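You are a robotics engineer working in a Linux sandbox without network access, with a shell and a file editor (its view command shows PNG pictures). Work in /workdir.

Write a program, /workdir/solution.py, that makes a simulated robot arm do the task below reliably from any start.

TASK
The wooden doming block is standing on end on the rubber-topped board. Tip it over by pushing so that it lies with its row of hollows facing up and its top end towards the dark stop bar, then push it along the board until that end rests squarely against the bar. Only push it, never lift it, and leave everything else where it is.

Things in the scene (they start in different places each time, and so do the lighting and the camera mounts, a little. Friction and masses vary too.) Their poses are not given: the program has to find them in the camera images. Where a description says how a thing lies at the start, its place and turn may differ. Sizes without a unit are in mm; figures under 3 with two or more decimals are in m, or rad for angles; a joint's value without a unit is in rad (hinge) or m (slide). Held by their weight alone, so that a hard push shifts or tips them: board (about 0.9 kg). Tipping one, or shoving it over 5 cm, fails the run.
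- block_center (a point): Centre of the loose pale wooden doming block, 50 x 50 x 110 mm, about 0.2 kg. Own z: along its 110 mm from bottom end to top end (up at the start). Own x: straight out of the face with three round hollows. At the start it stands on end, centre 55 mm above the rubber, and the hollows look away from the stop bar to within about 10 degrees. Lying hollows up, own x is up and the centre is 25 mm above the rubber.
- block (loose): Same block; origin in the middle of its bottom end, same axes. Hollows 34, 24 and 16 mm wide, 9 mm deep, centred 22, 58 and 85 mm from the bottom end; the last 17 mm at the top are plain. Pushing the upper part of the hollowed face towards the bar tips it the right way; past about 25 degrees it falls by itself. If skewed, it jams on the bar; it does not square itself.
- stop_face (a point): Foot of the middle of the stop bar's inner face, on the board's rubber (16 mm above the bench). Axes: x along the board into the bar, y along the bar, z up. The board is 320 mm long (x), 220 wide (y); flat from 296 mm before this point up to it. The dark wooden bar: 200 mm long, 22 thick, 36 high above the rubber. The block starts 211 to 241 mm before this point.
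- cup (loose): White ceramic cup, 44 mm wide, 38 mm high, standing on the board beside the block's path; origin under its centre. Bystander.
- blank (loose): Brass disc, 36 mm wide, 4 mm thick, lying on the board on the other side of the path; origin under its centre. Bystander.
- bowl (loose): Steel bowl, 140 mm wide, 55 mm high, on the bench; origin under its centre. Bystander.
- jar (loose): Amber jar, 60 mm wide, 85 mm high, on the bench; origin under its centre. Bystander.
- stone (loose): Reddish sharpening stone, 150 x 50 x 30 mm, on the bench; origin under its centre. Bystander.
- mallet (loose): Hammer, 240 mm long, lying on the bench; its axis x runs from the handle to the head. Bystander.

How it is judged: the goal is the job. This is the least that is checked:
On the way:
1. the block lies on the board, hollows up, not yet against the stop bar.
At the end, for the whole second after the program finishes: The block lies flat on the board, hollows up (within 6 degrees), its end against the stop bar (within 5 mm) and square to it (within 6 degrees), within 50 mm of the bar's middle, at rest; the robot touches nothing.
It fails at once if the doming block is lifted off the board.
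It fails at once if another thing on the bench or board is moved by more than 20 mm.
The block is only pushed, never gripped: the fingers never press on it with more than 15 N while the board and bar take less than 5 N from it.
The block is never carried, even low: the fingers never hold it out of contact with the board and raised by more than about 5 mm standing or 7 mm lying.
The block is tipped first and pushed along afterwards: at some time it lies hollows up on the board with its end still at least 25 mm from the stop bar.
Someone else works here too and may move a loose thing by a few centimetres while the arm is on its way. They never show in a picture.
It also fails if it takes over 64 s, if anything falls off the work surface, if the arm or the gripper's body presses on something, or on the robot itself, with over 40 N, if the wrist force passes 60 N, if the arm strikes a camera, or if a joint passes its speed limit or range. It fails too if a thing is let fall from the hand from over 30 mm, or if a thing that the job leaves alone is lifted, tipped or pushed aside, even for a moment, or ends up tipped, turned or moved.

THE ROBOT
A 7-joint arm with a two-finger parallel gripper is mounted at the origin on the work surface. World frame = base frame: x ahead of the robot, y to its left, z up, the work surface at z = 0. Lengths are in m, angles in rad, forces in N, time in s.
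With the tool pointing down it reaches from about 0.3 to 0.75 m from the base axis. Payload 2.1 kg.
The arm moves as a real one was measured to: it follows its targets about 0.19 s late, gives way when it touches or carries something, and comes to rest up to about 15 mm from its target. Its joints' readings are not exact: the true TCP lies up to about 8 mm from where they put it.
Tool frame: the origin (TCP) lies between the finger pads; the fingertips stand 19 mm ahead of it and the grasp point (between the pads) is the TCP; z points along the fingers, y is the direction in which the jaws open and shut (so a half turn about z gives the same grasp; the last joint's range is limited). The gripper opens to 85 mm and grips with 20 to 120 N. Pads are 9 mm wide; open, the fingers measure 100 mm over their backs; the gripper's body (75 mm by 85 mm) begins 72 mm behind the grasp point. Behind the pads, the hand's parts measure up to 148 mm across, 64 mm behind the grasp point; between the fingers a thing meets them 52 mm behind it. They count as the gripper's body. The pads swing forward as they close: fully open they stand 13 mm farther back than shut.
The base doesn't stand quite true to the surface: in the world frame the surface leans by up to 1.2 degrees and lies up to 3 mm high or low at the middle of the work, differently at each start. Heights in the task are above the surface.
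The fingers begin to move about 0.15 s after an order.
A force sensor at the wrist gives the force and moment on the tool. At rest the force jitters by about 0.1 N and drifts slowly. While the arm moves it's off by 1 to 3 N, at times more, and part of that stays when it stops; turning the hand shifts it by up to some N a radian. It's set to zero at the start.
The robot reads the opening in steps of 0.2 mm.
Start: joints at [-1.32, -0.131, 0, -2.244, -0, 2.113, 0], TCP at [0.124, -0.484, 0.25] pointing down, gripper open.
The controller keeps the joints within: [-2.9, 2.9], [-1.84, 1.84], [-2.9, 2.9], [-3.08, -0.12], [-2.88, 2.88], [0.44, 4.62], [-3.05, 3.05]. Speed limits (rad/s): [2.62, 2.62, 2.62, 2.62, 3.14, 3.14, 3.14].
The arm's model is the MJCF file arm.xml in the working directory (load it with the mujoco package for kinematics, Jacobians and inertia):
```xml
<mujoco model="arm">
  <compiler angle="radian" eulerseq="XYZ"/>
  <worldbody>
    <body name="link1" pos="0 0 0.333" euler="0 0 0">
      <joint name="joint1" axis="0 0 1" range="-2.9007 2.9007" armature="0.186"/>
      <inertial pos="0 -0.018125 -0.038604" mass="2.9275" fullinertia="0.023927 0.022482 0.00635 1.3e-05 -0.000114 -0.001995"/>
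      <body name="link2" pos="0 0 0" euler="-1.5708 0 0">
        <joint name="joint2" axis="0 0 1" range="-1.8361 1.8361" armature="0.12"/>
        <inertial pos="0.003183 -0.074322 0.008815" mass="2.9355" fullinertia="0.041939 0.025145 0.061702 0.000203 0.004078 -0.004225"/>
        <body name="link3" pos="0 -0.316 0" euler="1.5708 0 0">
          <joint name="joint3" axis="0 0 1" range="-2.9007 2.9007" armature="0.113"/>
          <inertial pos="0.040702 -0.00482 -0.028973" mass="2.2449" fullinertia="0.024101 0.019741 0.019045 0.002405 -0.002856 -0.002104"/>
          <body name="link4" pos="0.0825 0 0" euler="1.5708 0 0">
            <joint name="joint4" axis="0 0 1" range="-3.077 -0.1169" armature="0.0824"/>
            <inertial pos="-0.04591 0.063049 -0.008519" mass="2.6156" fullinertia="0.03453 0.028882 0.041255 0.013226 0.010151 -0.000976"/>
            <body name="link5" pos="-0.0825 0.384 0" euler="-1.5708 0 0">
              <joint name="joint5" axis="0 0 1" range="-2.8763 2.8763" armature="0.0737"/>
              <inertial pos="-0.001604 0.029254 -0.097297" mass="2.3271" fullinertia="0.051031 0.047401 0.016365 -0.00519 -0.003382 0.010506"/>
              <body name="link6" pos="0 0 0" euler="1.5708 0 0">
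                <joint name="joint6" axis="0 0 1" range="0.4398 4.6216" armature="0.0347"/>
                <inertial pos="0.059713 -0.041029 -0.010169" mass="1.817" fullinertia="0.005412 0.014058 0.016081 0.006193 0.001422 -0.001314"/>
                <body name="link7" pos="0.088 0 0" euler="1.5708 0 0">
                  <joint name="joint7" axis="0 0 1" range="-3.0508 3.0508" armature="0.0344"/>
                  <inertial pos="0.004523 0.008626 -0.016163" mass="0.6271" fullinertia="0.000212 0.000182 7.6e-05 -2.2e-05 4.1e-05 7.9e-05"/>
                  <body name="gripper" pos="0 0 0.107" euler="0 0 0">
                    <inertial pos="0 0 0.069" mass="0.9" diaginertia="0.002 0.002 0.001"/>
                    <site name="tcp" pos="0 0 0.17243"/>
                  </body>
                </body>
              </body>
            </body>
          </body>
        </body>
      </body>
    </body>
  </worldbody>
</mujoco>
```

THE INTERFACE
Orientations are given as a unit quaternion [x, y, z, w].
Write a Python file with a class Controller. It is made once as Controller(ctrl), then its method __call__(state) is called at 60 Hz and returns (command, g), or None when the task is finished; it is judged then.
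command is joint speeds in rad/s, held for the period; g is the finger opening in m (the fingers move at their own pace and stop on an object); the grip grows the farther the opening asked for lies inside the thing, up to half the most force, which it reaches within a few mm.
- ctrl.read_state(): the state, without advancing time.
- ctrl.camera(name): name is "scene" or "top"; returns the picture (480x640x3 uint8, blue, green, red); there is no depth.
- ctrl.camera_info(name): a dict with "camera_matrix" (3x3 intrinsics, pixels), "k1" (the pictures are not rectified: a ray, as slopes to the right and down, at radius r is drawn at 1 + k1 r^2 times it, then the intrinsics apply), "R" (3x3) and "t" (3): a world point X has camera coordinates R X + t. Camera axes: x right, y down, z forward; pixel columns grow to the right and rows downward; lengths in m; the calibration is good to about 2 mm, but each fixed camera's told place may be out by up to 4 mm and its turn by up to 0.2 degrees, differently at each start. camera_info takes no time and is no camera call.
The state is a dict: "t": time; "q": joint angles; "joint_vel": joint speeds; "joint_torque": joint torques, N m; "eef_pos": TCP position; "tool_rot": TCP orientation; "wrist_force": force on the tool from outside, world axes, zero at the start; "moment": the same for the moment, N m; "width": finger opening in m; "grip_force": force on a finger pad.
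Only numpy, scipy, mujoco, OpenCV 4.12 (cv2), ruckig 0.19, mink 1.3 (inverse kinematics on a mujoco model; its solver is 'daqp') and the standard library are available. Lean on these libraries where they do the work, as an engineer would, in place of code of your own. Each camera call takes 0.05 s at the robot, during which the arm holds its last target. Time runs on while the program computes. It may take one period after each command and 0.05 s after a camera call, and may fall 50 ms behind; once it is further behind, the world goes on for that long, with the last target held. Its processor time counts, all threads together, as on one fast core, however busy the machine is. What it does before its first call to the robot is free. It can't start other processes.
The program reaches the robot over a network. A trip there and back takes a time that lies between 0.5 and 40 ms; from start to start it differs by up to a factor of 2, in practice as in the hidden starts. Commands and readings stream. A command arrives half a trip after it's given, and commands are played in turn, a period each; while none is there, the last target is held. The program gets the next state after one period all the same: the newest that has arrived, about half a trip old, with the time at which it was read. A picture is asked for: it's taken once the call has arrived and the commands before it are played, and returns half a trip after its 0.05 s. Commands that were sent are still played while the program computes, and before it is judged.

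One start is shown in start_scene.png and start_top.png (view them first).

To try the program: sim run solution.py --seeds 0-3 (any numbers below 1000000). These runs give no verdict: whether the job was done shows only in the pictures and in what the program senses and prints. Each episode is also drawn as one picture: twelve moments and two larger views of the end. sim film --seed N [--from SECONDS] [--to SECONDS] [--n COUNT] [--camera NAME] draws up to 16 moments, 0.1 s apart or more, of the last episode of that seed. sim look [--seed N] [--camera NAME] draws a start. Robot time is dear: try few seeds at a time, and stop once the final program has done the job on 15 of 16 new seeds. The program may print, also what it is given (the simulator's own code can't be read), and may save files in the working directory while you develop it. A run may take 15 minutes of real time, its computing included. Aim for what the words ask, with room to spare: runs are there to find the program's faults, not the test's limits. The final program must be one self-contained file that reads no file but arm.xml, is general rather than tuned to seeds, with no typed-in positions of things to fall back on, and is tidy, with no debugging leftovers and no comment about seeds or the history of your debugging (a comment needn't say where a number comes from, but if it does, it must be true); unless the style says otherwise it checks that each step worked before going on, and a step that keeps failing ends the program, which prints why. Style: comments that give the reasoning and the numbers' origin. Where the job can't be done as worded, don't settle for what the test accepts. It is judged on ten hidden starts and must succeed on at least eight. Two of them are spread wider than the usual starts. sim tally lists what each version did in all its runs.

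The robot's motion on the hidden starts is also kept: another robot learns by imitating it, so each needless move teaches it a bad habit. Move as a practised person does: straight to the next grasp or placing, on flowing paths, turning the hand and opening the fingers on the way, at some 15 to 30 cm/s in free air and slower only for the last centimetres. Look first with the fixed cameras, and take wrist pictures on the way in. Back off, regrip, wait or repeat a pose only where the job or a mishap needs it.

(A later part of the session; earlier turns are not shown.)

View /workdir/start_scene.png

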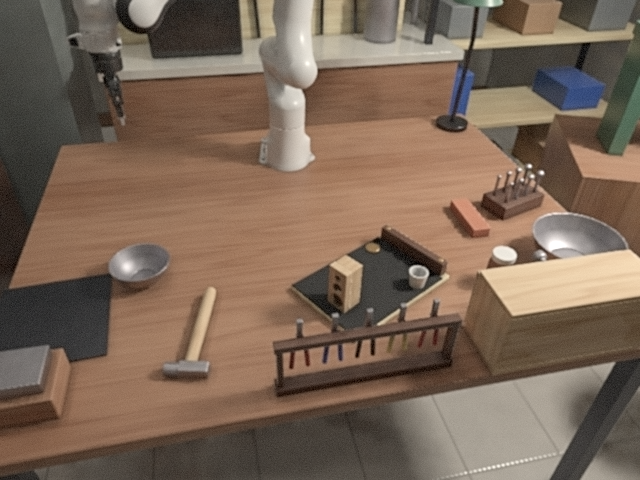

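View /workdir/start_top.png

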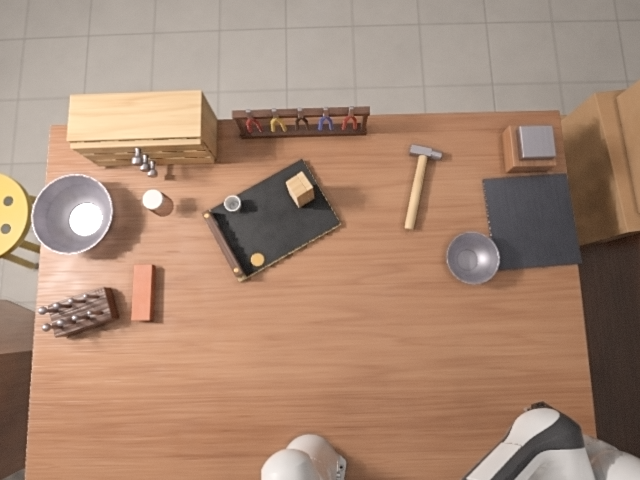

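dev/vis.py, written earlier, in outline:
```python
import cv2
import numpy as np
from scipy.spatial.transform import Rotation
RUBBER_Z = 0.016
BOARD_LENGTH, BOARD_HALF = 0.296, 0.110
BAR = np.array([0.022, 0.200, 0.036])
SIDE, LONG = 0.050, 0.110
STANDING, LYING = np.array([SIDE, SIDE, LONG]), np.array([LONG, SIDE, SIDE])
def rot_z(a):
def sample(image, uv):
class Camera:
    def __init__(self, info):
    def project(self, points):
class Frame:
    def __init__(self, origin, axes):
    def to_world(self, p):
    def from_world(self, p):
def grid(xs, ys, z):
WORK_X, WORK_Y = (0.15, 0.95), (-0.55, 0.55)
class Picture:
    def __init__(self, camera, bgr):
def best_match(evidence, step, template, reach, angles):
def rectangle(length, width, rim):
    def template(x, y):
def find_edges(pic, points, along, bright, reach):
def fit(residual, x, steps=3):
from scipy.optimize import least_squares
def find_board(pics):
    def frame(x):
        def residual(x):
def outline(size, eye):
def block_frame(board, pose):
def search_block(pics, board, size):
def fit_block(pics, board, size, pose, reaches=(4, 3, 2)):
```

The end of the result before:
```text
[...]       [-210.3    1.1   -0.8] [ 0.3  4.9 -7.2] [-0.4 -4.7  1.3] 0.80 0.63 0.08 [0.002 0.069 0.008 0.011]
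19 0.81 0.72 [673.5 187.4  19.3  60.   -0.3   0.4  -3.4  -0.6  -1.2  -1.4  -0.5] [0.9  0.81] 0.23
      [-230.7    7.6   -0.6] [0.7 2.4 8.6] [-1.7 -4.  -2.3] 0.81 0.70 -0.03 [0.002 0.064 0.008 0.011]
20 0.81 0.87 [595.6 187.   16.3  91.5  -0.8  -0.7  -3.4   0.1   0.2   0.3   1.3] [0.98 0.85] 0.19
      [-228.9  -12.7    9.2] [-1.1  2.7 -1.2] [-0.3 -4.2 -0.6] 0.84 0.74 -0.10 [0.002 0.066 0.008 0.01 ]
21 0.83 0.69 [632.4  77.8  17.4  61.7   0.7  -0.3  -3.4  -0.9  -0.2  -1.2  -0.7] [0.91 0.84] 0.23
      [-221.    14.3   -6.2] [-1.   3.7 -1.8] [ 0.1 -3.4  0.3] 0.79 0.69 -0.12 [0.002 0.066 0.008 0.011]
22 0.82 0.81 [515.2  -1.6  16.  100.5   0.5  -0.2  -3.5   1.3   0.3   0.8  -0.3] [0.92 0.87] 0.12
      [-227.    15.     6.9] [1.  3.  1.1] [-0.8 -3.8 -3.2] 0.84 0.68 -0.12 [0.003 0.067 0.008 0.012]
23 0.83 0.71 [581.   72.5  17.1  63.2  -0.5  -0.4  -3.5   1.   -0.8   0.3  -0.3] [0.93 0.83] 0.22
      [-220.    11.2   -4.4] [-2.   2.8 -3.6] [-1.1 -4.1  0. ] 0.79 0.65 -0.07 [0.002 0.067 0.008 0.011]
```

```bash
cd /workdir; cat dev/vis.py > dev/exp1.py; cat >> dev/exp1.py <<'E'

import mujoco, mink, pickle
DT=1/60
def tool(yaw,tilt):
    return rot_z(yaw)@Rotation.from_euler('y',-tilt).as_matrix()@np.diag([-1.,1,-1])
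class Controller:
    def __init__(s,ctrl):
        s.m=mujoco.MjModel.from_xml_path('arm.xml'); s.cfg=mink.Configuration(s.m)
        s.task=mink.FrameTask('tcp','site',1.0,0.5); s.post=mink.PostureTask(s.m,1e-3)
        s.c=ctrl; s.st=ctrl.read_state(); s.qt=np.array(s.st['q']); s.cfg.update(s.qt); s.post.set_target(s.qt)
        s.log=[]; s.pics=[]; s.g=s.run(); s.w=0.024
    def __call__(s,st):
        s.st=st
        try: v=next(s.g)
        except StopIteration:
            pickle.dump((s.log,s.pics,s.b.origin,s.b.axes,[(c.__dict__) for c in s.cams]),open('/workdir/dev/exp1.pkl','wb')); return None
        v=np.zeros(7) if v is None else v
        s.qt=s.qt+v*DT
        s.log.append((st,s.qt.copy()))
        return v,s.w
    def snap(s):
        s.pics.append((s.st,s.c.camera('top'),s.c.camera('scene')))
    def move(s,x,T):
        x0=s.x.copy()
        for i in range(1,int(T*60)+1):
            u=i/int(T*60); u=u*u*(3-2*u); s.x=x0+(x-x0)*u
            R=tool(*s.x[3:]); p=s.x[:3]-0.019*R[:,2]
            s.task.set_target(mink.SE3.from_rotation_and_translation(mink.SO3.from_matrix(R),p))
            s.cfg.integrate_inplace(mink.solve_ik(s.cfg,[s.task,s.post],DT,'daqp',1e-6),DT)
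            yield (s.cfg.q-s.qt)/DT
    def wait(s,T):
        for i in range(int(T*60)): yield
    def run(s):
        s.cams=[Camera(s.c.camera_info(n)) for n in('top','scene')]
        pics=[Picture(c,s.c.camera(n)) for c,n in zip(s.cams,('top','scene'))]
        b,_=yield from find_board(pics); s.b=b
        p,_=yield from search_block(pics,b,STANDING)
        p=(yield from fit_block(pics,b,STANDING,p))[0]
        f=block_frame(b,p); yaw=np.arctan2(f.axes[1,0],f.axes[0,0])
        R=Rotation.from_quat(s.st['tool_rot']).as_matrix()
        s.x=np.r_[s.st['eef_pos']+.019*R[:,2],np.arctan2(-R[1,0],-R[0,0]),0]
        P=lambda x,z:np.r_[f.to_world(np.array([x,0,z])),yaw,np.radians(25)]
        yield from s.move(P(-.09,.12),3); yield from s.wait(.7); s.snap()
        yield from s.move(P(-.045,.095),.7); yield from s.wait(.7); s.snap()
        yield from s.move(P(.035,.105),2); s.snap(); yield from s.wait(.7); s.snap()
        yield from s.move(P(-.005,.09),.6)
        yield from s.move(P(-.005,.025),1); yield from s.wait(.7); s.snap()
        yield from s.move(P(.06,.025),2); yield from s.wait(.7); s.snap()
        yield from s.move(P(.09,.025),2); yield from s.wait(.7); s.snap()
        yield from s.move(P(.04,.08),1); yield from s.wait(.7); s.snap()
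E
sim run dev/exp1.py --seeds 3
```

```text
seed 3: ran (21.02 s)
  peaks (forces smoothed over 0.04 s; joint_speed as a share of its limit): {'wrist_N': 2.02, 'joint_speed': 0.18}
seed 3 drawn, picture: /workdir/pics/film_27_3.png
1 run
```

```bash
cd /workdir; cat > dev/a1.py <<'E'
import sys;sys.path.insert(0,'dev')
from vis import *
import pickle,mujoco
np.set_printoptions(suppress=True,linewidth=200,precision=1)
log,pics,o,A,cams=pickle.load(open('dev/exp1.pkl','rb'))
b=Frame(o,A)
m=mujoco.MjModel.from_xml_path('arm.xml');d=mujoco.MjData(m)
def fk(q):
    d.qpos[:]=q;mujoco.mj_kinematics(m,d);return d.site_xpos[0].copy()
for st,qt in log[::12]:
    print('%.2f'%st['t'],b.from_world(fk(qt))*1e3,(st['eef_pos']-fk(qt))@A*1e3,(st['q']-qt)*1e3,st['wrist_force']@A)
C=[]
for c in cams:
    k=Camera.__new__(Camera);k.__dict__=c;C.append(k)
T=[]
for st,*ims in pics:
    R=Rotation.from_quat(st['tool_rot']).as_matrix();F=Frame(st['eef_pos'],R)
    for c,im in zip(C,ims):
        u=c.project(st['eef_pos']).astype(int)
        t=cv2.resize(im[u[1]-55:u[1]+40,u[0]-48:u[0]+48],None,fx=5,fy=5,interpolation=cv2.INTER_CUBIC)
        for y in(-1,1):
            for z in (.019,0,-.052):
                cv2.circle(t,tuple(((c.project(F.to_world(np.array([0,y*(st['width']/2+.004),z])))-u+[48.5,55.5])*5).astype(int)),2,(0,255,0),-1)
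        T.append(t)
cv2.imwrite('dev/z.png',np.vstack([np.hstack(T[i*4:i*4+4]) for i in range(4)]))
E
python dev/a1.py; python -c "import matplotlib"
```

View /workdir/dev/z.png

View /workdir/pics/film_27_3.png

```text
0.00 [-491.8  477.5  244.1] [-0.  0.  0.] [0. 0. 0. 0. 0. 0. 0.] [0. 0. 0.]
0.33 [-491.8  477.5  244.1] [0. 0. 0.] [-0.  0. -0. -0. -0. -0. -0.] [-0.2  0.1 -0.3]
0.53 [-491.8  477.5  244.1] [-0.  0.  0.] [-0. -0.  0.  0. -0. -0. -0.] [-0.1  0.1 -0. ]
0.72 [-491.8  477.5  244.1] [0. 0. 0.] [-0. -0.  0. -0. -0. -0. -0.] [-0.1 -0.1 -0.1]
0.93 [-491.8  477.5  244.1] [-0.  0.  0.] [-0.  0.  0.  0. -0. -0.  0.] [0.  0.  0.1]
1.12 [-491.8  477.5  244.1] [0. 0. 0.] [-0. -0.  0. -0. -0.  0.  0.] [ 0.  -0.2 -0.1]
1.32 [-491.8  477.5  244.1] [0. 0. 0.] [-0. -0.  0. -0. -0. -0. -0.] [ 0.1  0.4 -0. ]
1.52 [-491.6  476.8  243.9] [-0.2  0.7  0.2] [-0.6  0.5 -0.8  1.1 -0.1 -0.9 -1.7] [-0.1  0.3 -0.2]
1.73 [-488.3  466.9  241.7] [-3.5 10.4  2.3] [ -9.4  -3.4 -11.9  -0.2  -2.1   5.5 -25.3] [-0.2  0.1 -0. ]
1.93 [-481.6  446.6  237.2] [-8.7 24.6  5.5] [-25.3 -11.9 -24.4  -5.7  -7.3  18.6 -65.2] [-0.6  0.6 -0.5]
2.12 [-472.1  417.6  230.8] [-13.2  34.3   7.1] [-35.1 -23.3 -32.5 -17.9 -16.7  35.2 -87.9] [-0.4  0.7  0.6]
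2.33 [-460.2  381.5  222.8] [-14.1  41.8   7.2] [ -41.8  -41.7  -36.3  -40.4  -26.9   47.6 -100.7] [-0.1 -0.6  0.2]
2.52 [-446.6  340.2  213.5] [-12.9  48.3   7.1] [ -48.8  -66.8  -36.4  -70.5  -31.8   57.9 -110.3] [-0.2  1.3  0.2]
2.73 [-431.8  295.2  203.4] [-13.1  53.    8.7] [ -55.8  -89.8  -32.2  -94.5  -34.6   62.  -115.3] [ 0.2 -0.7 -0.2]
2.92 [-416.3  248.3  192.9] [-13.4  55.8   9.9] [ -62.  -108.9  -24.5 -116.2  -36.3   64.5 -115.3] [-0.3  0.5 -0.8]
3.12 [-400.8  201.2  182.2] [-13.3  57.   10.3] [ -66.5 -123.3  -15.2 -136.1  -37.3   66.7 -110.6] [ 1.   1.7 -0.9]
3.33 [-385.7  155.5  171.8] [-12.7  56.4  10.3] [ -67.7 -132.2   -6.8 -152.7  -37.8   68.9 -102.3] [-0.9 -0.4  0.6]
3.52 [-371.6  112.9  162.1] [-11.7  53.9   9.6] [ -64.8 -135.1   -1.1 -164.1  -37.4   70.8  -91.7] [ 0.4  0.3 -0.4]
3.73 [-359.    75.1  153.5] [-10.3  49.4   8.4] [ -57.9 -131.7    1.6 -168.5  -35.7   71.8  -80.2] [ 0.3 -0.6  0.6]
3.92 [-348.6   43.8  146.3] [-8.5 42.9  6.4] [ -48.  -121.4    2.  -163.6  -32.4   70.7  -67.9] [ 0.5 -1.1  0.9]
4.12 [-340.9   20.5  141. ] [-6.2 34.3  3.8] [ -36.2 -103.1    1.7 -146.4  -28.    66.3  -54.6] [-0.1 -0.6 -0.2]
4.33 [-336.4    7.1  137.9] [-3.6 23.4  0.6] [ -22.7  -75.5    1.7 -114.2  -22.8   57.4  -39.2] [-0.6 -0.6 -0.9]
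4.53 [-335.5    4.4  137.3] [-1.  10.9 -3.1] [ -8.2 -39.8   1.9 -68.6 -17.5  44.4 -22.1] [ 0.2 -0.2  0.1]
4.72 [-335.5    4.4  137.3] [-1.3  5.8 -4.7] [ -3.5 -21.2   1.9 -43.8 -16.1  36.2 -15.8] [ 0.1 -0.1 -0.5]
4.92 [-335.5    4.4  137.3] [-2.   5.  -4.2] [ -3.4 -18.    1.9 -37.1 -16.   32.7 -15. ] [ 0.1  0.  -0.4]
5.12 [-335.5    4.4  137.3] [-2.2  4.8 -3.7] [ -3.5 -17.9   1.9 -35.8 -16.   31.5 -14.8] [ 0.  -0.1 -0.1]
5.45 [-329.1    3.9  133.7] [-8.6  5.3 -0.1] [ -6.9  -9.2  -1.6 -11.1 -18.7  13.6 -17.4] [ 0.1 -0.   0.1]
5.65 [-311.5    2.8  123.9] [-23.1   5.2   8.5] [-13.7  13.7 -10.9  51.3 -22.9 -33.8 -23.5] [-0.7 -0.3  0.7]
5.85 [-294.9    1.8  114.6] [-24.    3.3   9.2] [-13.4  30.4 -11.3  80.3 -24.1 -61.3 -22.5] [-0.3  0.3  0.1]
6.05 [-290.6    1.5  112.3] [-10.2  -0.6  -2.1] [ -2.4  34.2  -3.   53.4 -21.  -33.1 -14.2] [-0.2  0.3  0.3]
6.25 [-290.6    1.5  112.3] [-3.3 -1.1 -7.9] [  2.8  33.1   0.5  34.8 -19.6 -16.2 -10.4] [-0.2  0.4 -0.1]
6.45 [-290.6    1.5  112.3] [-3.4 -1.2 -6.5] [  2.7  29.4   0.5  32.5 -19.5 -15.1 -10. ] [-0.3  0.1  0.2]
6.65 [-290.6    1.5  112.3] [-3.5 -1.2 -5.5] [  2.7  27.    0.5  31.5 -19.4 -15.1  -9.7] [-0.1 -0.   0. ]
6.98 [-289.1    1.4  112.5] [-4.8 -0.9 -5.9] [  2.   29.6  -0.7  35.  -20.2 -17.2 -11. ] [ 0.2  0.  -0. ]
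7.18 [-283.6    1.   113.1] [-9.8 -0.3 -6.7] [ -0.4  38.1  -4.8  47.3 -21.4 -23.1 -15.5] [-0.1 -0.1 -0.3]
7.38 [-275.     0.5  114.2] [-14.9   0.3  -7.4] [ -4.2  46.2  -8.2  58.9 -22.1 -29.1 -20.5] [-0.4  0.2 -0.4]
7.58 [-264.4   -0.2  115.5] [-17.3  -0.2  -7.6] [ -7.2  51.8  -8.2  66.5 -23.5 -32.9 -22.6] [-0.6 -0.1 -0.4]
7.78 [-252.7   -0.9  117. ] [-19.8  -0.8  -6.9] [ -8.   53.5  -9.9  71.1 -25.6 -34.3 -23.3] [-1.6  0.5  0.5]
7.98 [-240.8   -1.7  118.5] [-20.1  -1.3  -6. ] [ -8.6  52.4 -10.1  70.8 -25.5 -35.2 -23.7] [-0.8  0.6  0.8]
8.18 [-229.7   -2.4  119.9] [-18.   -1.6  -6.3] [ -7.4  50.7  -9.2  66.2 -24.9 -33.5 -22.7] [-1.1  0.2  0.1]
8.38 [-220.4   -3.   121.1] [-15.1  -1.5  -6.9] [ -6.   47.8  -7.7  59.  -24.2 -30.4 -20.9] [-0.6  0.4  0.7]
8.58 [-213.8   -3.4  121.9] [-12.   -1.3  -6.7] [ -4.8  42.5  -5.5  50.3 -22.9 -26.5 -18.4] [-0.1 -0.3 -0. ]
8.78 [-210.9   -3.6  122.3] [-8.2 -1.  -5.9] [ -3.3  34.9  -2.5  39.7 -21.  -21.8 -14.8] [ 0.1  0.2 -0. ]
9.12 [-210.8   -3.6  122.3] [-4.7 -0.2 -5.3] [ -2.   26.5   0.3  28.  -19.2 -16.5 -11.6] [-0.3 -0.2 -0.4]
9.32 [-210.8   -3.6  122.3] [-4.6 -0.1 -5.4] [ -2.   26.3   0.3  27.3 -19.1 -15.9 -11.6] [-0.4  0.1 -0.3]
9.52 [-210.8   -3.6  122.3] [-4.6 -0.1 -5.5] [ -2.   26.3   0.3  27.1 -19.1 -15.8 -11.6] [-0.2  0.1 -0.3]
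9.85 [-212.2   -3.5  121.7] [-3.2 -0.2 -5. ] [ -1.3  23.8   1.4  24.6 -18.3 -15.  -10.2] [-0.1 -0.  -0.1]
10.05 [-227.4   -2.5  116. ] [11.8 -1.3  0.8] [  4.9  -3.5  15.5  -5.3 -10.2  -5.1   6.3] [ 0.2 -0.1 -0.3]
10.25 [-245.7   -1.4  109.2] [22.5  0.9  6.3] [ 10.3 -37.2  20.6 -43.9  -1.2   7.8  25.7] [-0.2 -0.3 -0.1]
10.45 [-250.7   -1.1  106.4] [11.2  5.4  4.7] [  2.4 -36.    8.2 -43.9   1.   10.   22.9] [-0.5  0.9 -0.4]
10.65 [-250.7   -1.1   95.9] [ 3.1  5.9 10.2] [ -6.9 -33.8   5.  -25.2   1.2  -8.9  19.6] [-0.5  0.7 -0.7]
10.85 [-250.7   -1.1   78. ] [ 3.3  6.  20.7] [-13.9 -46.7  11.2 -18.7   1.3 -32.7  24.9] [ 0.2 -0.5 -0.1]
11.05 [-250.7   -1.1   59.1] [ 3.1  4.9 24.2] [-20.5 -49.6  18.  -16.4   1.  -38.7  26.7] [0.  0.1 0.5]
11.25 [-250.7   -1.1   45.4] [ 3.4  4.3 17.9] [-20.4 -37.9  18.8 -16.6   0.5 -29.3  24.2] [ 0.5  0.5 -0.2]
11.45 [-250.7   -1.1   42.3] [4.  4.6 5.2] [-16.  -16.   15.2 -16.8   0.3  -9.9  18.3] [ 0.2  0.6 -0.4]
11.65 [-250.7   -1.1   42.3] [ 4.3  4.8 -0.2] [-14.1  -6.8  13.7 -16.8   0.3  -1.8  15.6] [-0.2  0.1 -0.3]
11.85 [-250.7   -1.1   42.3] [4.  4.4 0.1] [-14.1  -6.8  13.7 -16.2   0.3  -1.5  15.6] [-0.2  0.1 -0.2]
12.05 [-250.7   -1.1   42.3] [4.  4.4 0.1] [-14.1  -6.8  13.7 -16.1   0.3  -1.5  15.6] [-0.3  0.1 -0.3]
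12.38 [-249.4   -1.1   42.3] [2.7 4.5 0.1] [-15.   -5.2  12.9 -13.   -0.4  -3.4  14.6] [-0.2  0.3 -0.1]
12.57 [-245.    -1.4   42.3] [-1.2  4.4  0.1] [-16.9   0.4  10.   -2.5  -2.5  -9.6  11.1] [-0.2 -0.  -0. ]
12.78 [-238.    -1.9   42.3] [-5.8  3.3  0. ] [-16.6   8.8   5.4  13.5  -5.9 -18.2   5.5] [-0.4 -0.1 -0.2]
12.97 [-229.4   -2.4   42.3] [-10.1   1.3  -0.3] [-13.9  19.   -0.4  31.9 -10.2 -27.   -1.6] [-0.  -0.4 -0.1]
13.18 [-219.9   -3.    42.3] [-13.2   0.4  -2.9] [-10.5  29.9  -6.1  44.6 -14.9 -30.6  -9.6] [-0.3 -0.3 -0.2]
13.38 [-210.2   -3.6   42.3] [-16.7  -1.   -5. ] [-10.6  38.3  -8.6  53.8 -19.8 -29.2 -17.9] [-2.3 -0.4  1.8]
13.57 [-201.2   -4.2   42.3] [-18.9  -1.1  -4.9] [-12.6  39.3  -8.8  56.  -24.3 -29.2 -20.9] [-1.7  0.6 -0.4]
13.78 [-193.7   -4.7   42.3] [-16.9  -1.4  -4.9] [-11.2  37.3  -7.4  52.1 -25.5 -27.1 -19.3] [-2.2  0.2  1.2]
13.97 [-188.3   -5.    42.3] [-14.1  -1.5  -4.9] [ -8.9  33.9  -6.   45.8 -24.6 -23.4 -16.9] [-1.1  0.5  0.3]
14.18 [-185.9   -5.2   42.3] [-10.9  -1.4  -4.9] [ -6.7  29.8  -4.   38.1 -23.  -18.5 -14.3] [-1.7 -0.1  0.5]
14.38 [-185.8   -5.2   42.3] [-8.4 -1.2 -4.9] [ -4.9  26.2  -2.4  31.6 -21.6 -14.3 -12. ] [-1.2 -0.1  0.5]
14.57 [-185.8   -5.2   42.3] [-8.1 -1.1 -4.9] [ -4.8  25.3  -2.2  30.  -21.  -13.  -11.8] [-1.5 -0.2  0.4]
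14.78 [-185.8   -5.2   42.3] [-8.1 -1.1 -4.9] [ -4.8  25.3  -2.2  30.  -21.  -12.9 -11.8] [-1.6 -0.3  0.4]
15.11 [-185.8   -5.2   42.3] [-8.2 -1.1 -4.9] [ -4.8  25.4  -2.3  30.1 -21.  -13.  -11.9] [-1.4 -0.1  0.4]
15.31 [-184.4   -5.3   42.3] [-9.5 -1.  -4.9] [ -5.9  26.6  -3.2  32.5 -21.7 -14.7 -13.1] [-1.6 -0.1  0.2]
15.51 [-181.7   -5.5   42.3] [-11.7  -0.8  -4.9] [ -7.9  28.3  -4.5  35.7 -22.6 -17.  -15. ] [-1.7 -0.3  0.3]
15.71 [-178.1   -5.7   42.3] [-12.8  -0.7  -4.9] [ -9.3  29.6  -5.   38.  -23.3 -19.1 -16.1] [-2.  -0.4  0.5]
15.91 [-173.9   -6.    42.3] [-13.2  -0.7  -4.9] [ -9.6  30.3  -5.5  39.2 -23.9 -20.4 -16.7] [-1.7 -0.1  0.3]
16.11 [-169.4   -6.2   42.3] [-13.3  -0.8  -5. ] [ -9.7  30.5  -5.7  39.6 -24.1 -20.9 -16.9] [-1.6  0.4 -0.2]
16.31 [-165.    -6.5   42.3] [-13.1  -0.9  -5. ] [ -9.6  30.4  -5.6  39.1 -24.2 -20.8 -16.8] [-1.6 -0.   0.9]
16.51 [-161.2   -6.8   42.3] [-12.6  -0.9  -5. ] [ -9.2  29.8  -5.3  37.9 -23.9 -20.1 -16.4] [-1.9  0.4  0.4]
16.71 [-158.1   -7.    42.3] [-11.6  -0.9  -5. ] [ -8.5  28.8  -4.8  35.9 -23.5 -18.8 -15.5] [-2.   0.2  0.9]
16.91 [-156.3   -7.1   42.3] [-10.3  -1.   -5. ] [ -7.5  27.4  -4.   33.3 -22.8 -17.  -14.3] [-1.1 -0.1  0.4]
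17.11 [-155.9   -7.1   42.3] [-8.7 -1.  -5. ] [ -6.2  25.7  -2.9  30.2 -22.  -14.7 -12.8] [-1.4 -0.4  0.6]
17.31 [-155.9   -7.1   42.3] [-8.2 -0.9 -4.9] [ -5.8  24.9  -2.6  28.7 -21.6 -13.6 -12.3] [-1.3 -0.4  0.5]
17.51 [-155.9   -7.1   42.3] [-8.2 -0.9 -5. ] [ -5.8  24.9  -2.6  28.6 -21.5 -13.5 -12.3] [-1.6 -0.1  0.5]
17.71 [-155.9   -7.1   42.3] [-8.2 -0.9 -4.9] [ -5.8  24.8  -2.6  28.6 -21.5 -13.4 -12.3] [-1.4 -0.1  0.4]
18.04 [-159.6   -6.9   46.3] [-4.5 -1.2 -9. ] [ -0.6  29.5  -1.9  23.  -19.6  -1.7 -11. ] [-1.5 -0.1  0.3]
18.24 [-171.1   -6.1   59. ] [  6.6  -2.4 -20.6] [ 15.6  40.6   0.    3.9 -13.3  35.1  -7.4] [ 0.  -0.7 -0.5]
18.44 [-185.8   -5.2   75.2] [ 15.1  -4.  -28.3] [ 27.4  39.3   2.9 -23.2  -5.4  75.7  -2.7] [ 1.3  0.2 -0.2]
18.64 [-198.9   -4.4   89.7] [ 14.7  -3.2 -25.4] [ 21.   26.3   6.2 -35.9   1.5  78.6   1.4] [0.  0.1 0.1]
18.84 [-205.6   -3.9   97.1] [  7.8  -3.  -15.6] [  8.4  13.5   6.4 -27.3   4.9  56.8   3.4] [-0.2  0.8  0.2]
19.04 [-205.8   -3.9   97.3] [ 1.  -3.  -6.7] [ -0.9   6.7   5.  -11.9   5.   32.9   3.5] [-0.4  0.   0.2]
19.24 [-205.8   -3.9   97.3] [ 0.8 -2.9 -6. ] [ -1.5   6.5   4.9 -10.1   5.   29.3   3.5] [-0.  -0.2 -0. ]
19.44 [-205.8   -3.9   97.3] [ 0.9 -2.8 -6. ] [ -1.5   6.5   4.9 -10.1   5.   28.8   3.5] [-0.  -0.1  0.1]
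Traceback (most recent call last):
  File "<string>", line 1, in <module>
    import matplotlib
ModuleNotFoundError: No module named 'matplotlib'
```

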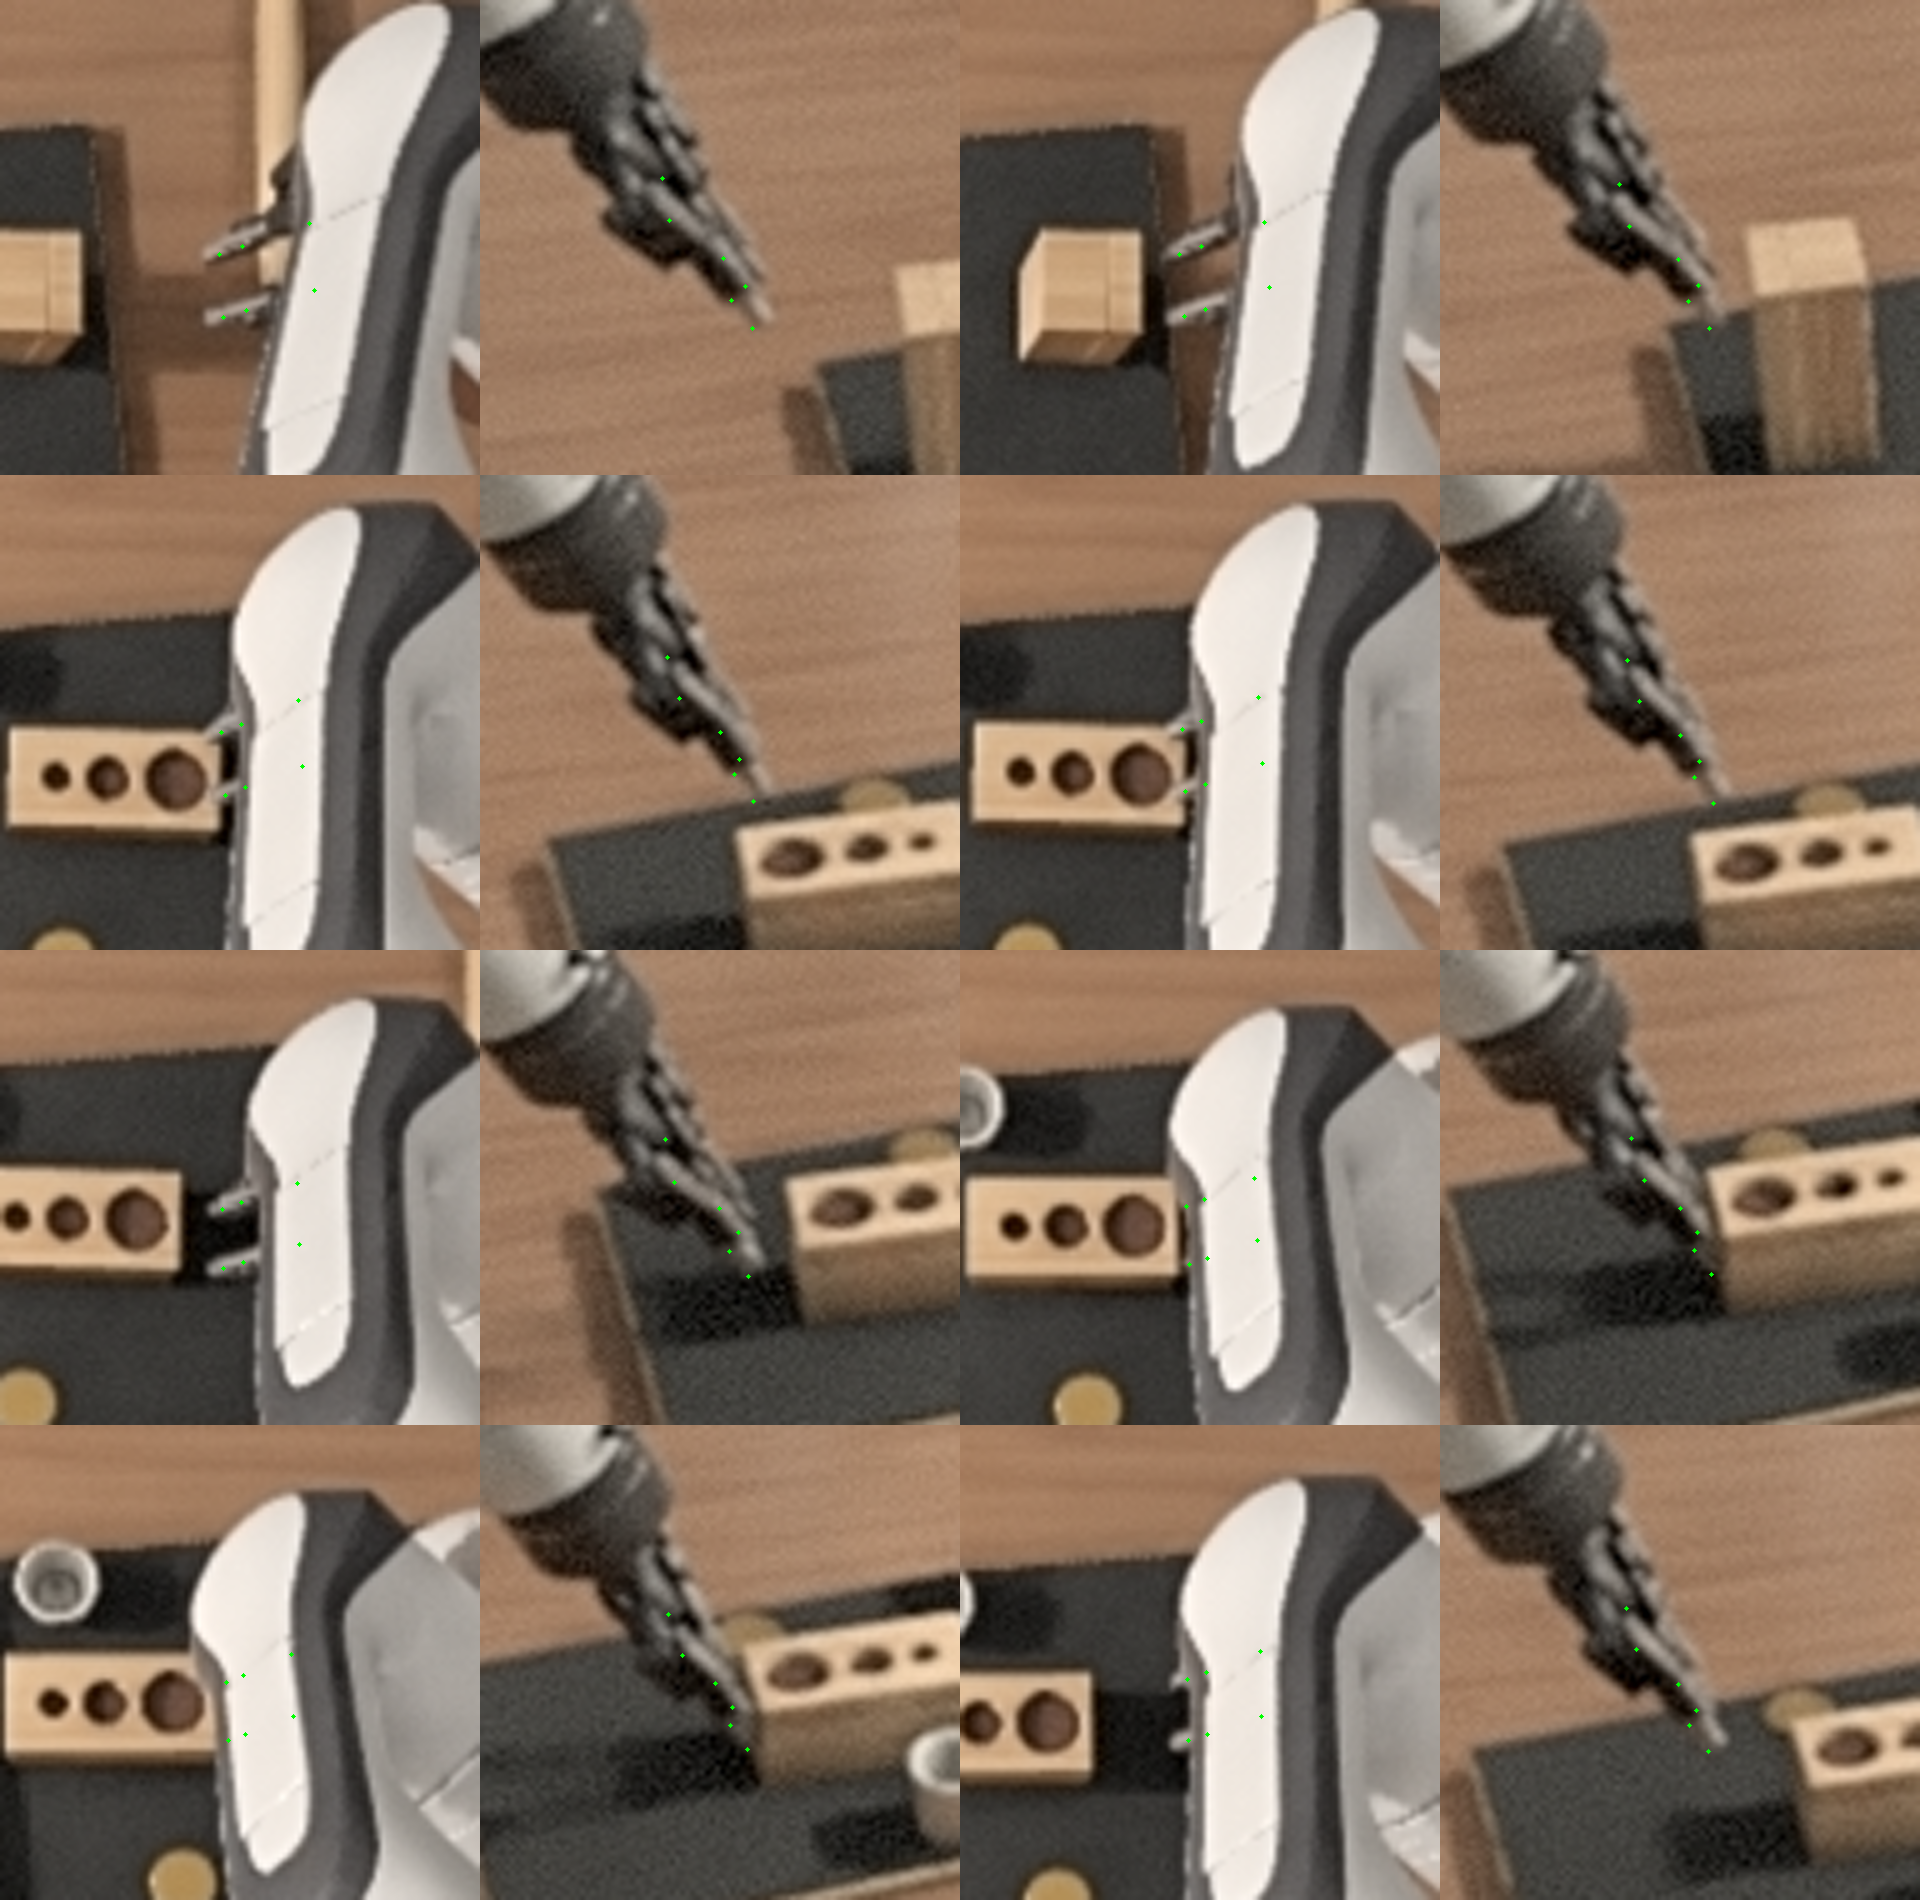

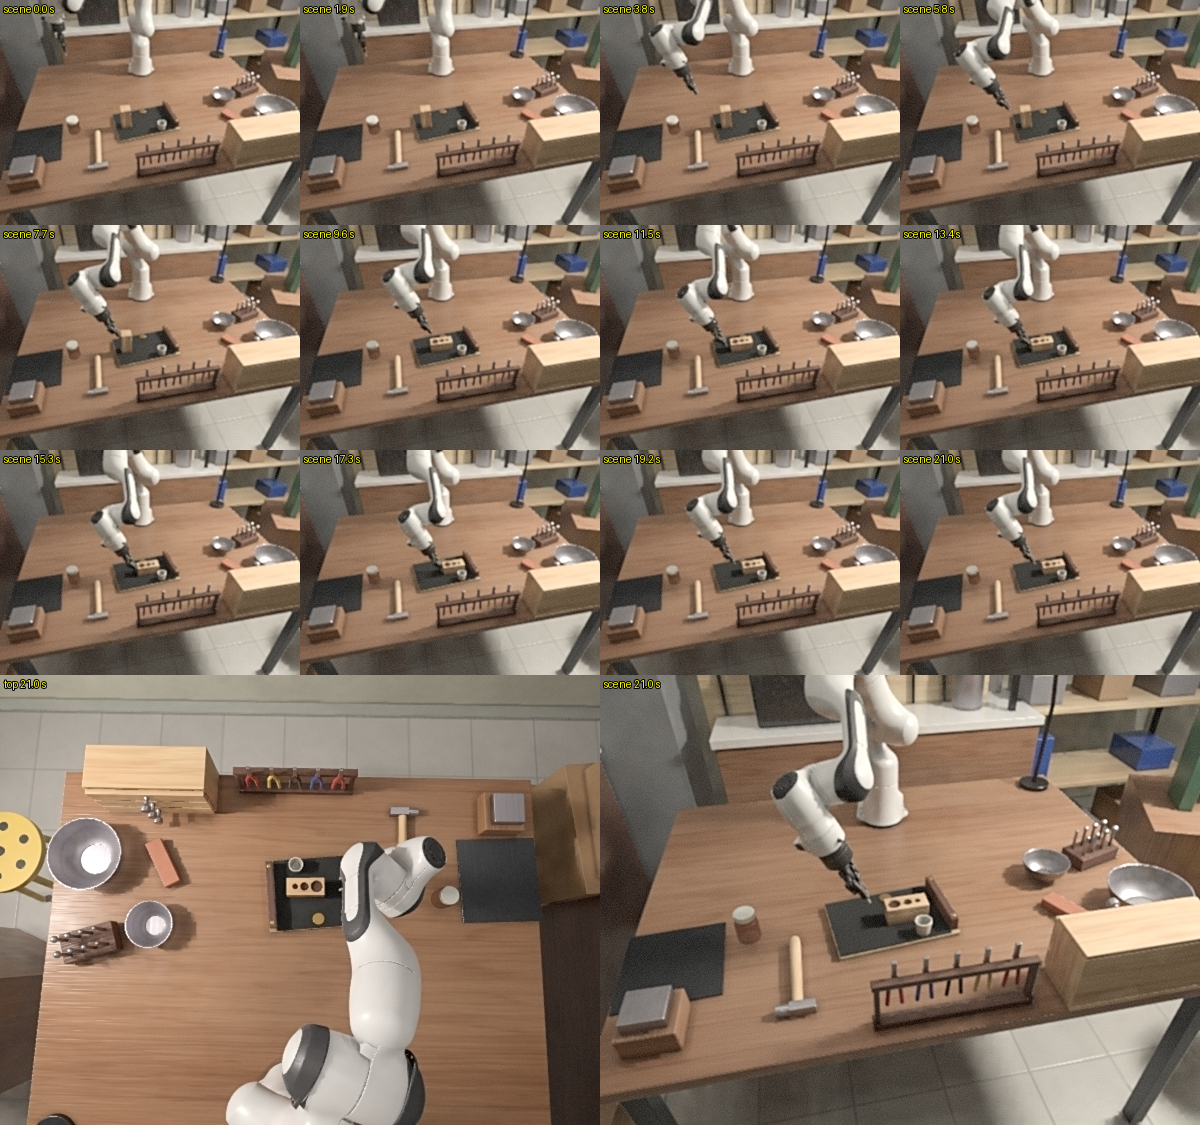

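```bash
cd /workdir; cat > dev/tc.py <<'E'
import sys;sys.path.insert(0,'dev')
from vis import *
import pickle
np.set_printoptions(suppress=True,linewidth=200,precision=0)
def run(g):
    while True:
        try: next(g)
        except StopIteration as e: return e.value
def disc(r):
    def t(x,y):
        d=np.hypot(x,y);i=d<r;o=(d>r+.002)&(d<r+.01);return i/i.sum()-o/o.sum()
    return t
for s in range(24):
    d=pickle.load(open(f'dev/cap/s{s}.pkl','rb'))
    pics=[Picture(Camera(d[n+'_info']),d[n][0]) for n in('top','scene')]
    b,info=run(find_board(pics));p=run(fit_block(pics,b,STANDING,run(search_block(pics,b,STANDING))[0]))[0]
    xs,ys=np.arange(-.29,0,.002),np.arange(-.11,.11,.002);t=pics[0];out=[]
    for r,z in((.022,.038),(.018,.004)):
        uv=t.camera.project(b.to_world(grid(xs,ys,z)));w=sample(t.wood,uv);g=sample(t.grey,uv)/t.bench_grey
        e=((w<.45)&(g>.8)) if z>.01 else (w>.6)&(g>.7)
        sc,c,_=run(best_match(e.astype(np.float32),.002,disc(r),.035,[0]));out.append((round(sc,2),np.array([xs[c[0]],ys[c[1]]])*1e3))
    print(s,b.to_world(np.array([-.136,0,0]))*1e3,'%.0f'%np.degrees(np.arctan2(b.axes[1,0],b.axes[0,0])),p*[1e3,1e3,57.3],'nose y %.0f'%((p[1]+.135*np.sin(p[2]))*1e3),out)
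# rack height/position
d=pickle.load(open('dev/cap/s1.pkl','rb'));C=[Camera(d[n+'_info']) for n in('top','scene')]
ims=[d[n][0].copy() for n in('top','scene')]
for c,im in zip(C,ims):
    for x in(.8,.85,.9):
        for z,col in((0,(0,255,0)),(.1,(255,0,0)),(.15,(0,0,255))):
            for y in np.arange(-.2,.25,.02): cv2.circle(im,tuple(c.project(np.array([x,y,z])).astype(int)),0,col,-1)
cv2.imwrite('dev/z.png',cv2.resize(np.hstack([ims[0][60:260,200:440],ims[1][240:440,230:500]]),None,fx=3.5,fy=3.5))
E
python dev/tc.py
cat > dev/ident.py <<'E'
import pickle,mujoco,numpy as np
from scipy.optimize import least_squares
np.set_printoptions(suppress=True,linewidth=200,precision=3)
log=pickle.load(open('dev/exp1.pkl','rb'))[0]
class Plant:
    def __init__(s,p,q0):
        s.m=mujoco.MjModel.from_xml_path('arm.xml');s.m.opt.gravity[:]=0;s.m.opt.timestep=1/480;s.m.opt.integrator=3
        s.d=mujoco.MjData(s.m);s.d.qpos[:]=q0;p=np.exp(p)
        s.m.dof_frictionloss[:]=p[:7];s.m.dof_solref[:]=[.005,1];s.m.dof_solimp[:,:2]=.999
        s.kq=np.array([40,30,50,25,35,25,10.])*p[7];s.m.dof_damping[:]=np.array([4,6,5,5,3,2,1.])*p[8]
        s.kx=np.r_[[400*p[9]]*3,[15*p[10]]*3];s.kd=np.r_[[37*p[11]]*3,[2*p[12]]*3];s.tau=.03*p[13];s.f=q0.copy();s.J=np.zeros((6,7));mujoco.mj_forward(s.m,s.d)
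    def step(s,qt):
        mujoco.mj_jacSite(s.m,s.d,s.J[:3],s.J[3:],0);J=s.J;K=J.T@(s.kx[:,None]*J)+np.diag(s.kq);D=J.T@(s.kd[:,None]*J)
        for _ in range(8):
            s.f+=(qt-s.f)*min(1,1/480/s.tau)
            s.d.qfrc_applied[:]=K@(s.f-s.d.qpos)-D@s.d.qvel;mujoco.mj_step(s.m,s.d)
        return s.d.qpos.copy()
if __name__=='__main__':
    L=[l for l in log if 1.3<l[0]['t']<13]
    T=np.array([l[0]['t'] for l in L]);Q=np.array([l[0]['q'] for l in L]);QT=np.array([l[1] for l in L])
    ts=np.arange(T[0],T[-1],1/60);idx=np.searchsorted(T,ts+1e-3)-1
    def res(p):
        P=Plant(p,Q[0]);o=np.array([P.step(QT[i]) for i in idx])
        return np.r_[(np.stack([np.interp(T,ts+1/60+.017,o[:,j]) for j in range(7)],1)-Q).ravel()*1e3,p[7:]*3]
    r=least_squares(res,np.r_[np.log([.5,.8,.5,.8,.6,.3,.3]),np.zeros(7)],diff_step=None,max_nfev=25,jac=lambda p:(lambda r0:np.stack([(res(p+.02*e)-r0)/.02 for e in np.eye(14)],1))(res(p)))
    print(np.exp(r.x),np.std(r.fun[:-7].reshape(-1,7),0));np.save('dev/plant.npy',r.x)
E
python dev/ident.py
```

View /workdir/dev/z.png

```text
0 [590. -72.  26.] 57 [-217.   14.    5.] nose y 25 [(0.86, array([-90., -76.])), (0.95, array([-68.,  76.]))]
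1 [642.  25.  15.] 121 [-232.   -3.   -1.] nose y -5 [(0.76, array([-88., -82.])), (0.99, array([-140.,   82.]))]
2 [590. -43.  17.] 62 [-223.    8.   -8.] nose y -11 [(0.82, array([-112.,  -78.])), (0.99, array([-126.,   82.]))]
3 [569. -81.  18.] 96 [-238.   -1.   -3.] nose y -10 [(0.88, array([-70., -80.])), (0.99, array([-126.,   80.]))]
4 [598. -57.  21.] 61 [-222.   -2.   -6.] nose y -16 [(0.77, array([-60., -80.])), (0.94, array([-126.,   84.]))]
5 [552. 132.  16.] 75 [-239.   -3.   -9.] nose y -26 [(0.9, array([-132.,  -76.])), (0.98, array([-126.,   84.]))]
6 [583.  97.  17.] 82 [-211.    4.   -1.] nose y 2 [(0.87, array([-76., -82.])), (0.86, array([-184.,   86.]))]
7 [505.  42.  15.] 71 [-232.   12.    7.] nose y 28 [(0.85, array([-64., -82.])), (1.0, array([-150.,   80.]))]
8 [551. 140.  16.] 110 [-215.   -4.   -2.] nose y -7 [(0.8, array([-126.,  -80.])), (0.99, array([-160.,   78.]))]
9 [ 531. -127.   14.] 109 [-219.   12.    8.] nose y 30 [(0.92, array([-132.,  -80.])), (0.93, array([-184.,   84.]))]
10 [ 524. -124.   15.] 66 [-224.  -10.    5.] nose y 1 [(0.87, array([-98., -78.])), (0.98, array([-106.,   84.]))]
11 [521. -77.  18.] 58 [-236.   14.   -6.] nose y -1 [(0.87, array([-52., -78.])), (0.94, array([-94.,  78.]))]
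12 [615. -33.  16.] 68 [-230.   -8.   -6.] nose y -23 [(0.86, array([-56., -78.])), (1.0, array([-172.,   78.]))]
13 [494. 126.  16.] 74 [-239.   12.  -10.] nose y -11 [(0.92, array([-54., -78.])), (0.99, array([-174.,   80.]))]
14 [557.  51.  15.] 115 [-221.    1.    3.] nose y 8 [(0.95, array([-94., -80.])), (0.99, array([-96.,  82.]))]
15 [507.   4.  15.] 59 [-223.  -11.   -4.] nose y -20 [(0.87, array([-96., -78.])), (0.96, array([-108.,   84.]))]
16 [492. 115.  15.] 79 [-220.  -14.    4.] nose y -6 [(0.87, array([-132.,  -80.])), (1.0, array([-164.,   82.]))]
17 [600. -97.  14.] 81 [-235.   -2.    9.] nose y 19 [(0.86, array([-70., -82.])), (0.96, array([-174.,   86.]))]
18 [522.  77.  14.] 61 [-210.    1.   -1.] nose y -1 [(0.93, array([-94., -82.])), (0.95, array([-58.,  84.]))]
19 [606.  70.  18.] 60 [-231.    8.   -1.] nose y 6 [(0.82, array([-108.,  -78.])), (0.99, array([-130.,   82.]))]
20 [599.  51.  18.] 92 [-229.  -13.    9.] nose y 9 [(0.89, array([-74., -80.])), (1.0, array([-144.,   76.]))]
21 [568. -42.  19.] 62 [-221.   14.   -6.] nose y -0 [(0.9, array([-50., -80.])), (0.98, array([-48.,  78.]))]
22 [ 540. -135.   16.] 100 [-227.   15.    7.] nose y 31 [(0.93, array([-130.,  -80.])), (0.99, array([-118.,   78.]))]
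23 [520. -49.  17.] 63 [-220.   11.   -4.] nose y 1 [(0.93, array([-72., -80.])), (0.99, array([-178.,   80.]))]
[0.824 0.759 0.745 1.025 1.786 0.521 0.949 1.044 1.251 0.96  3.3   0.813 6.215 2.34 ] [3.654 2.058 1.407 1.638 1.392 4.042 1.022]
```

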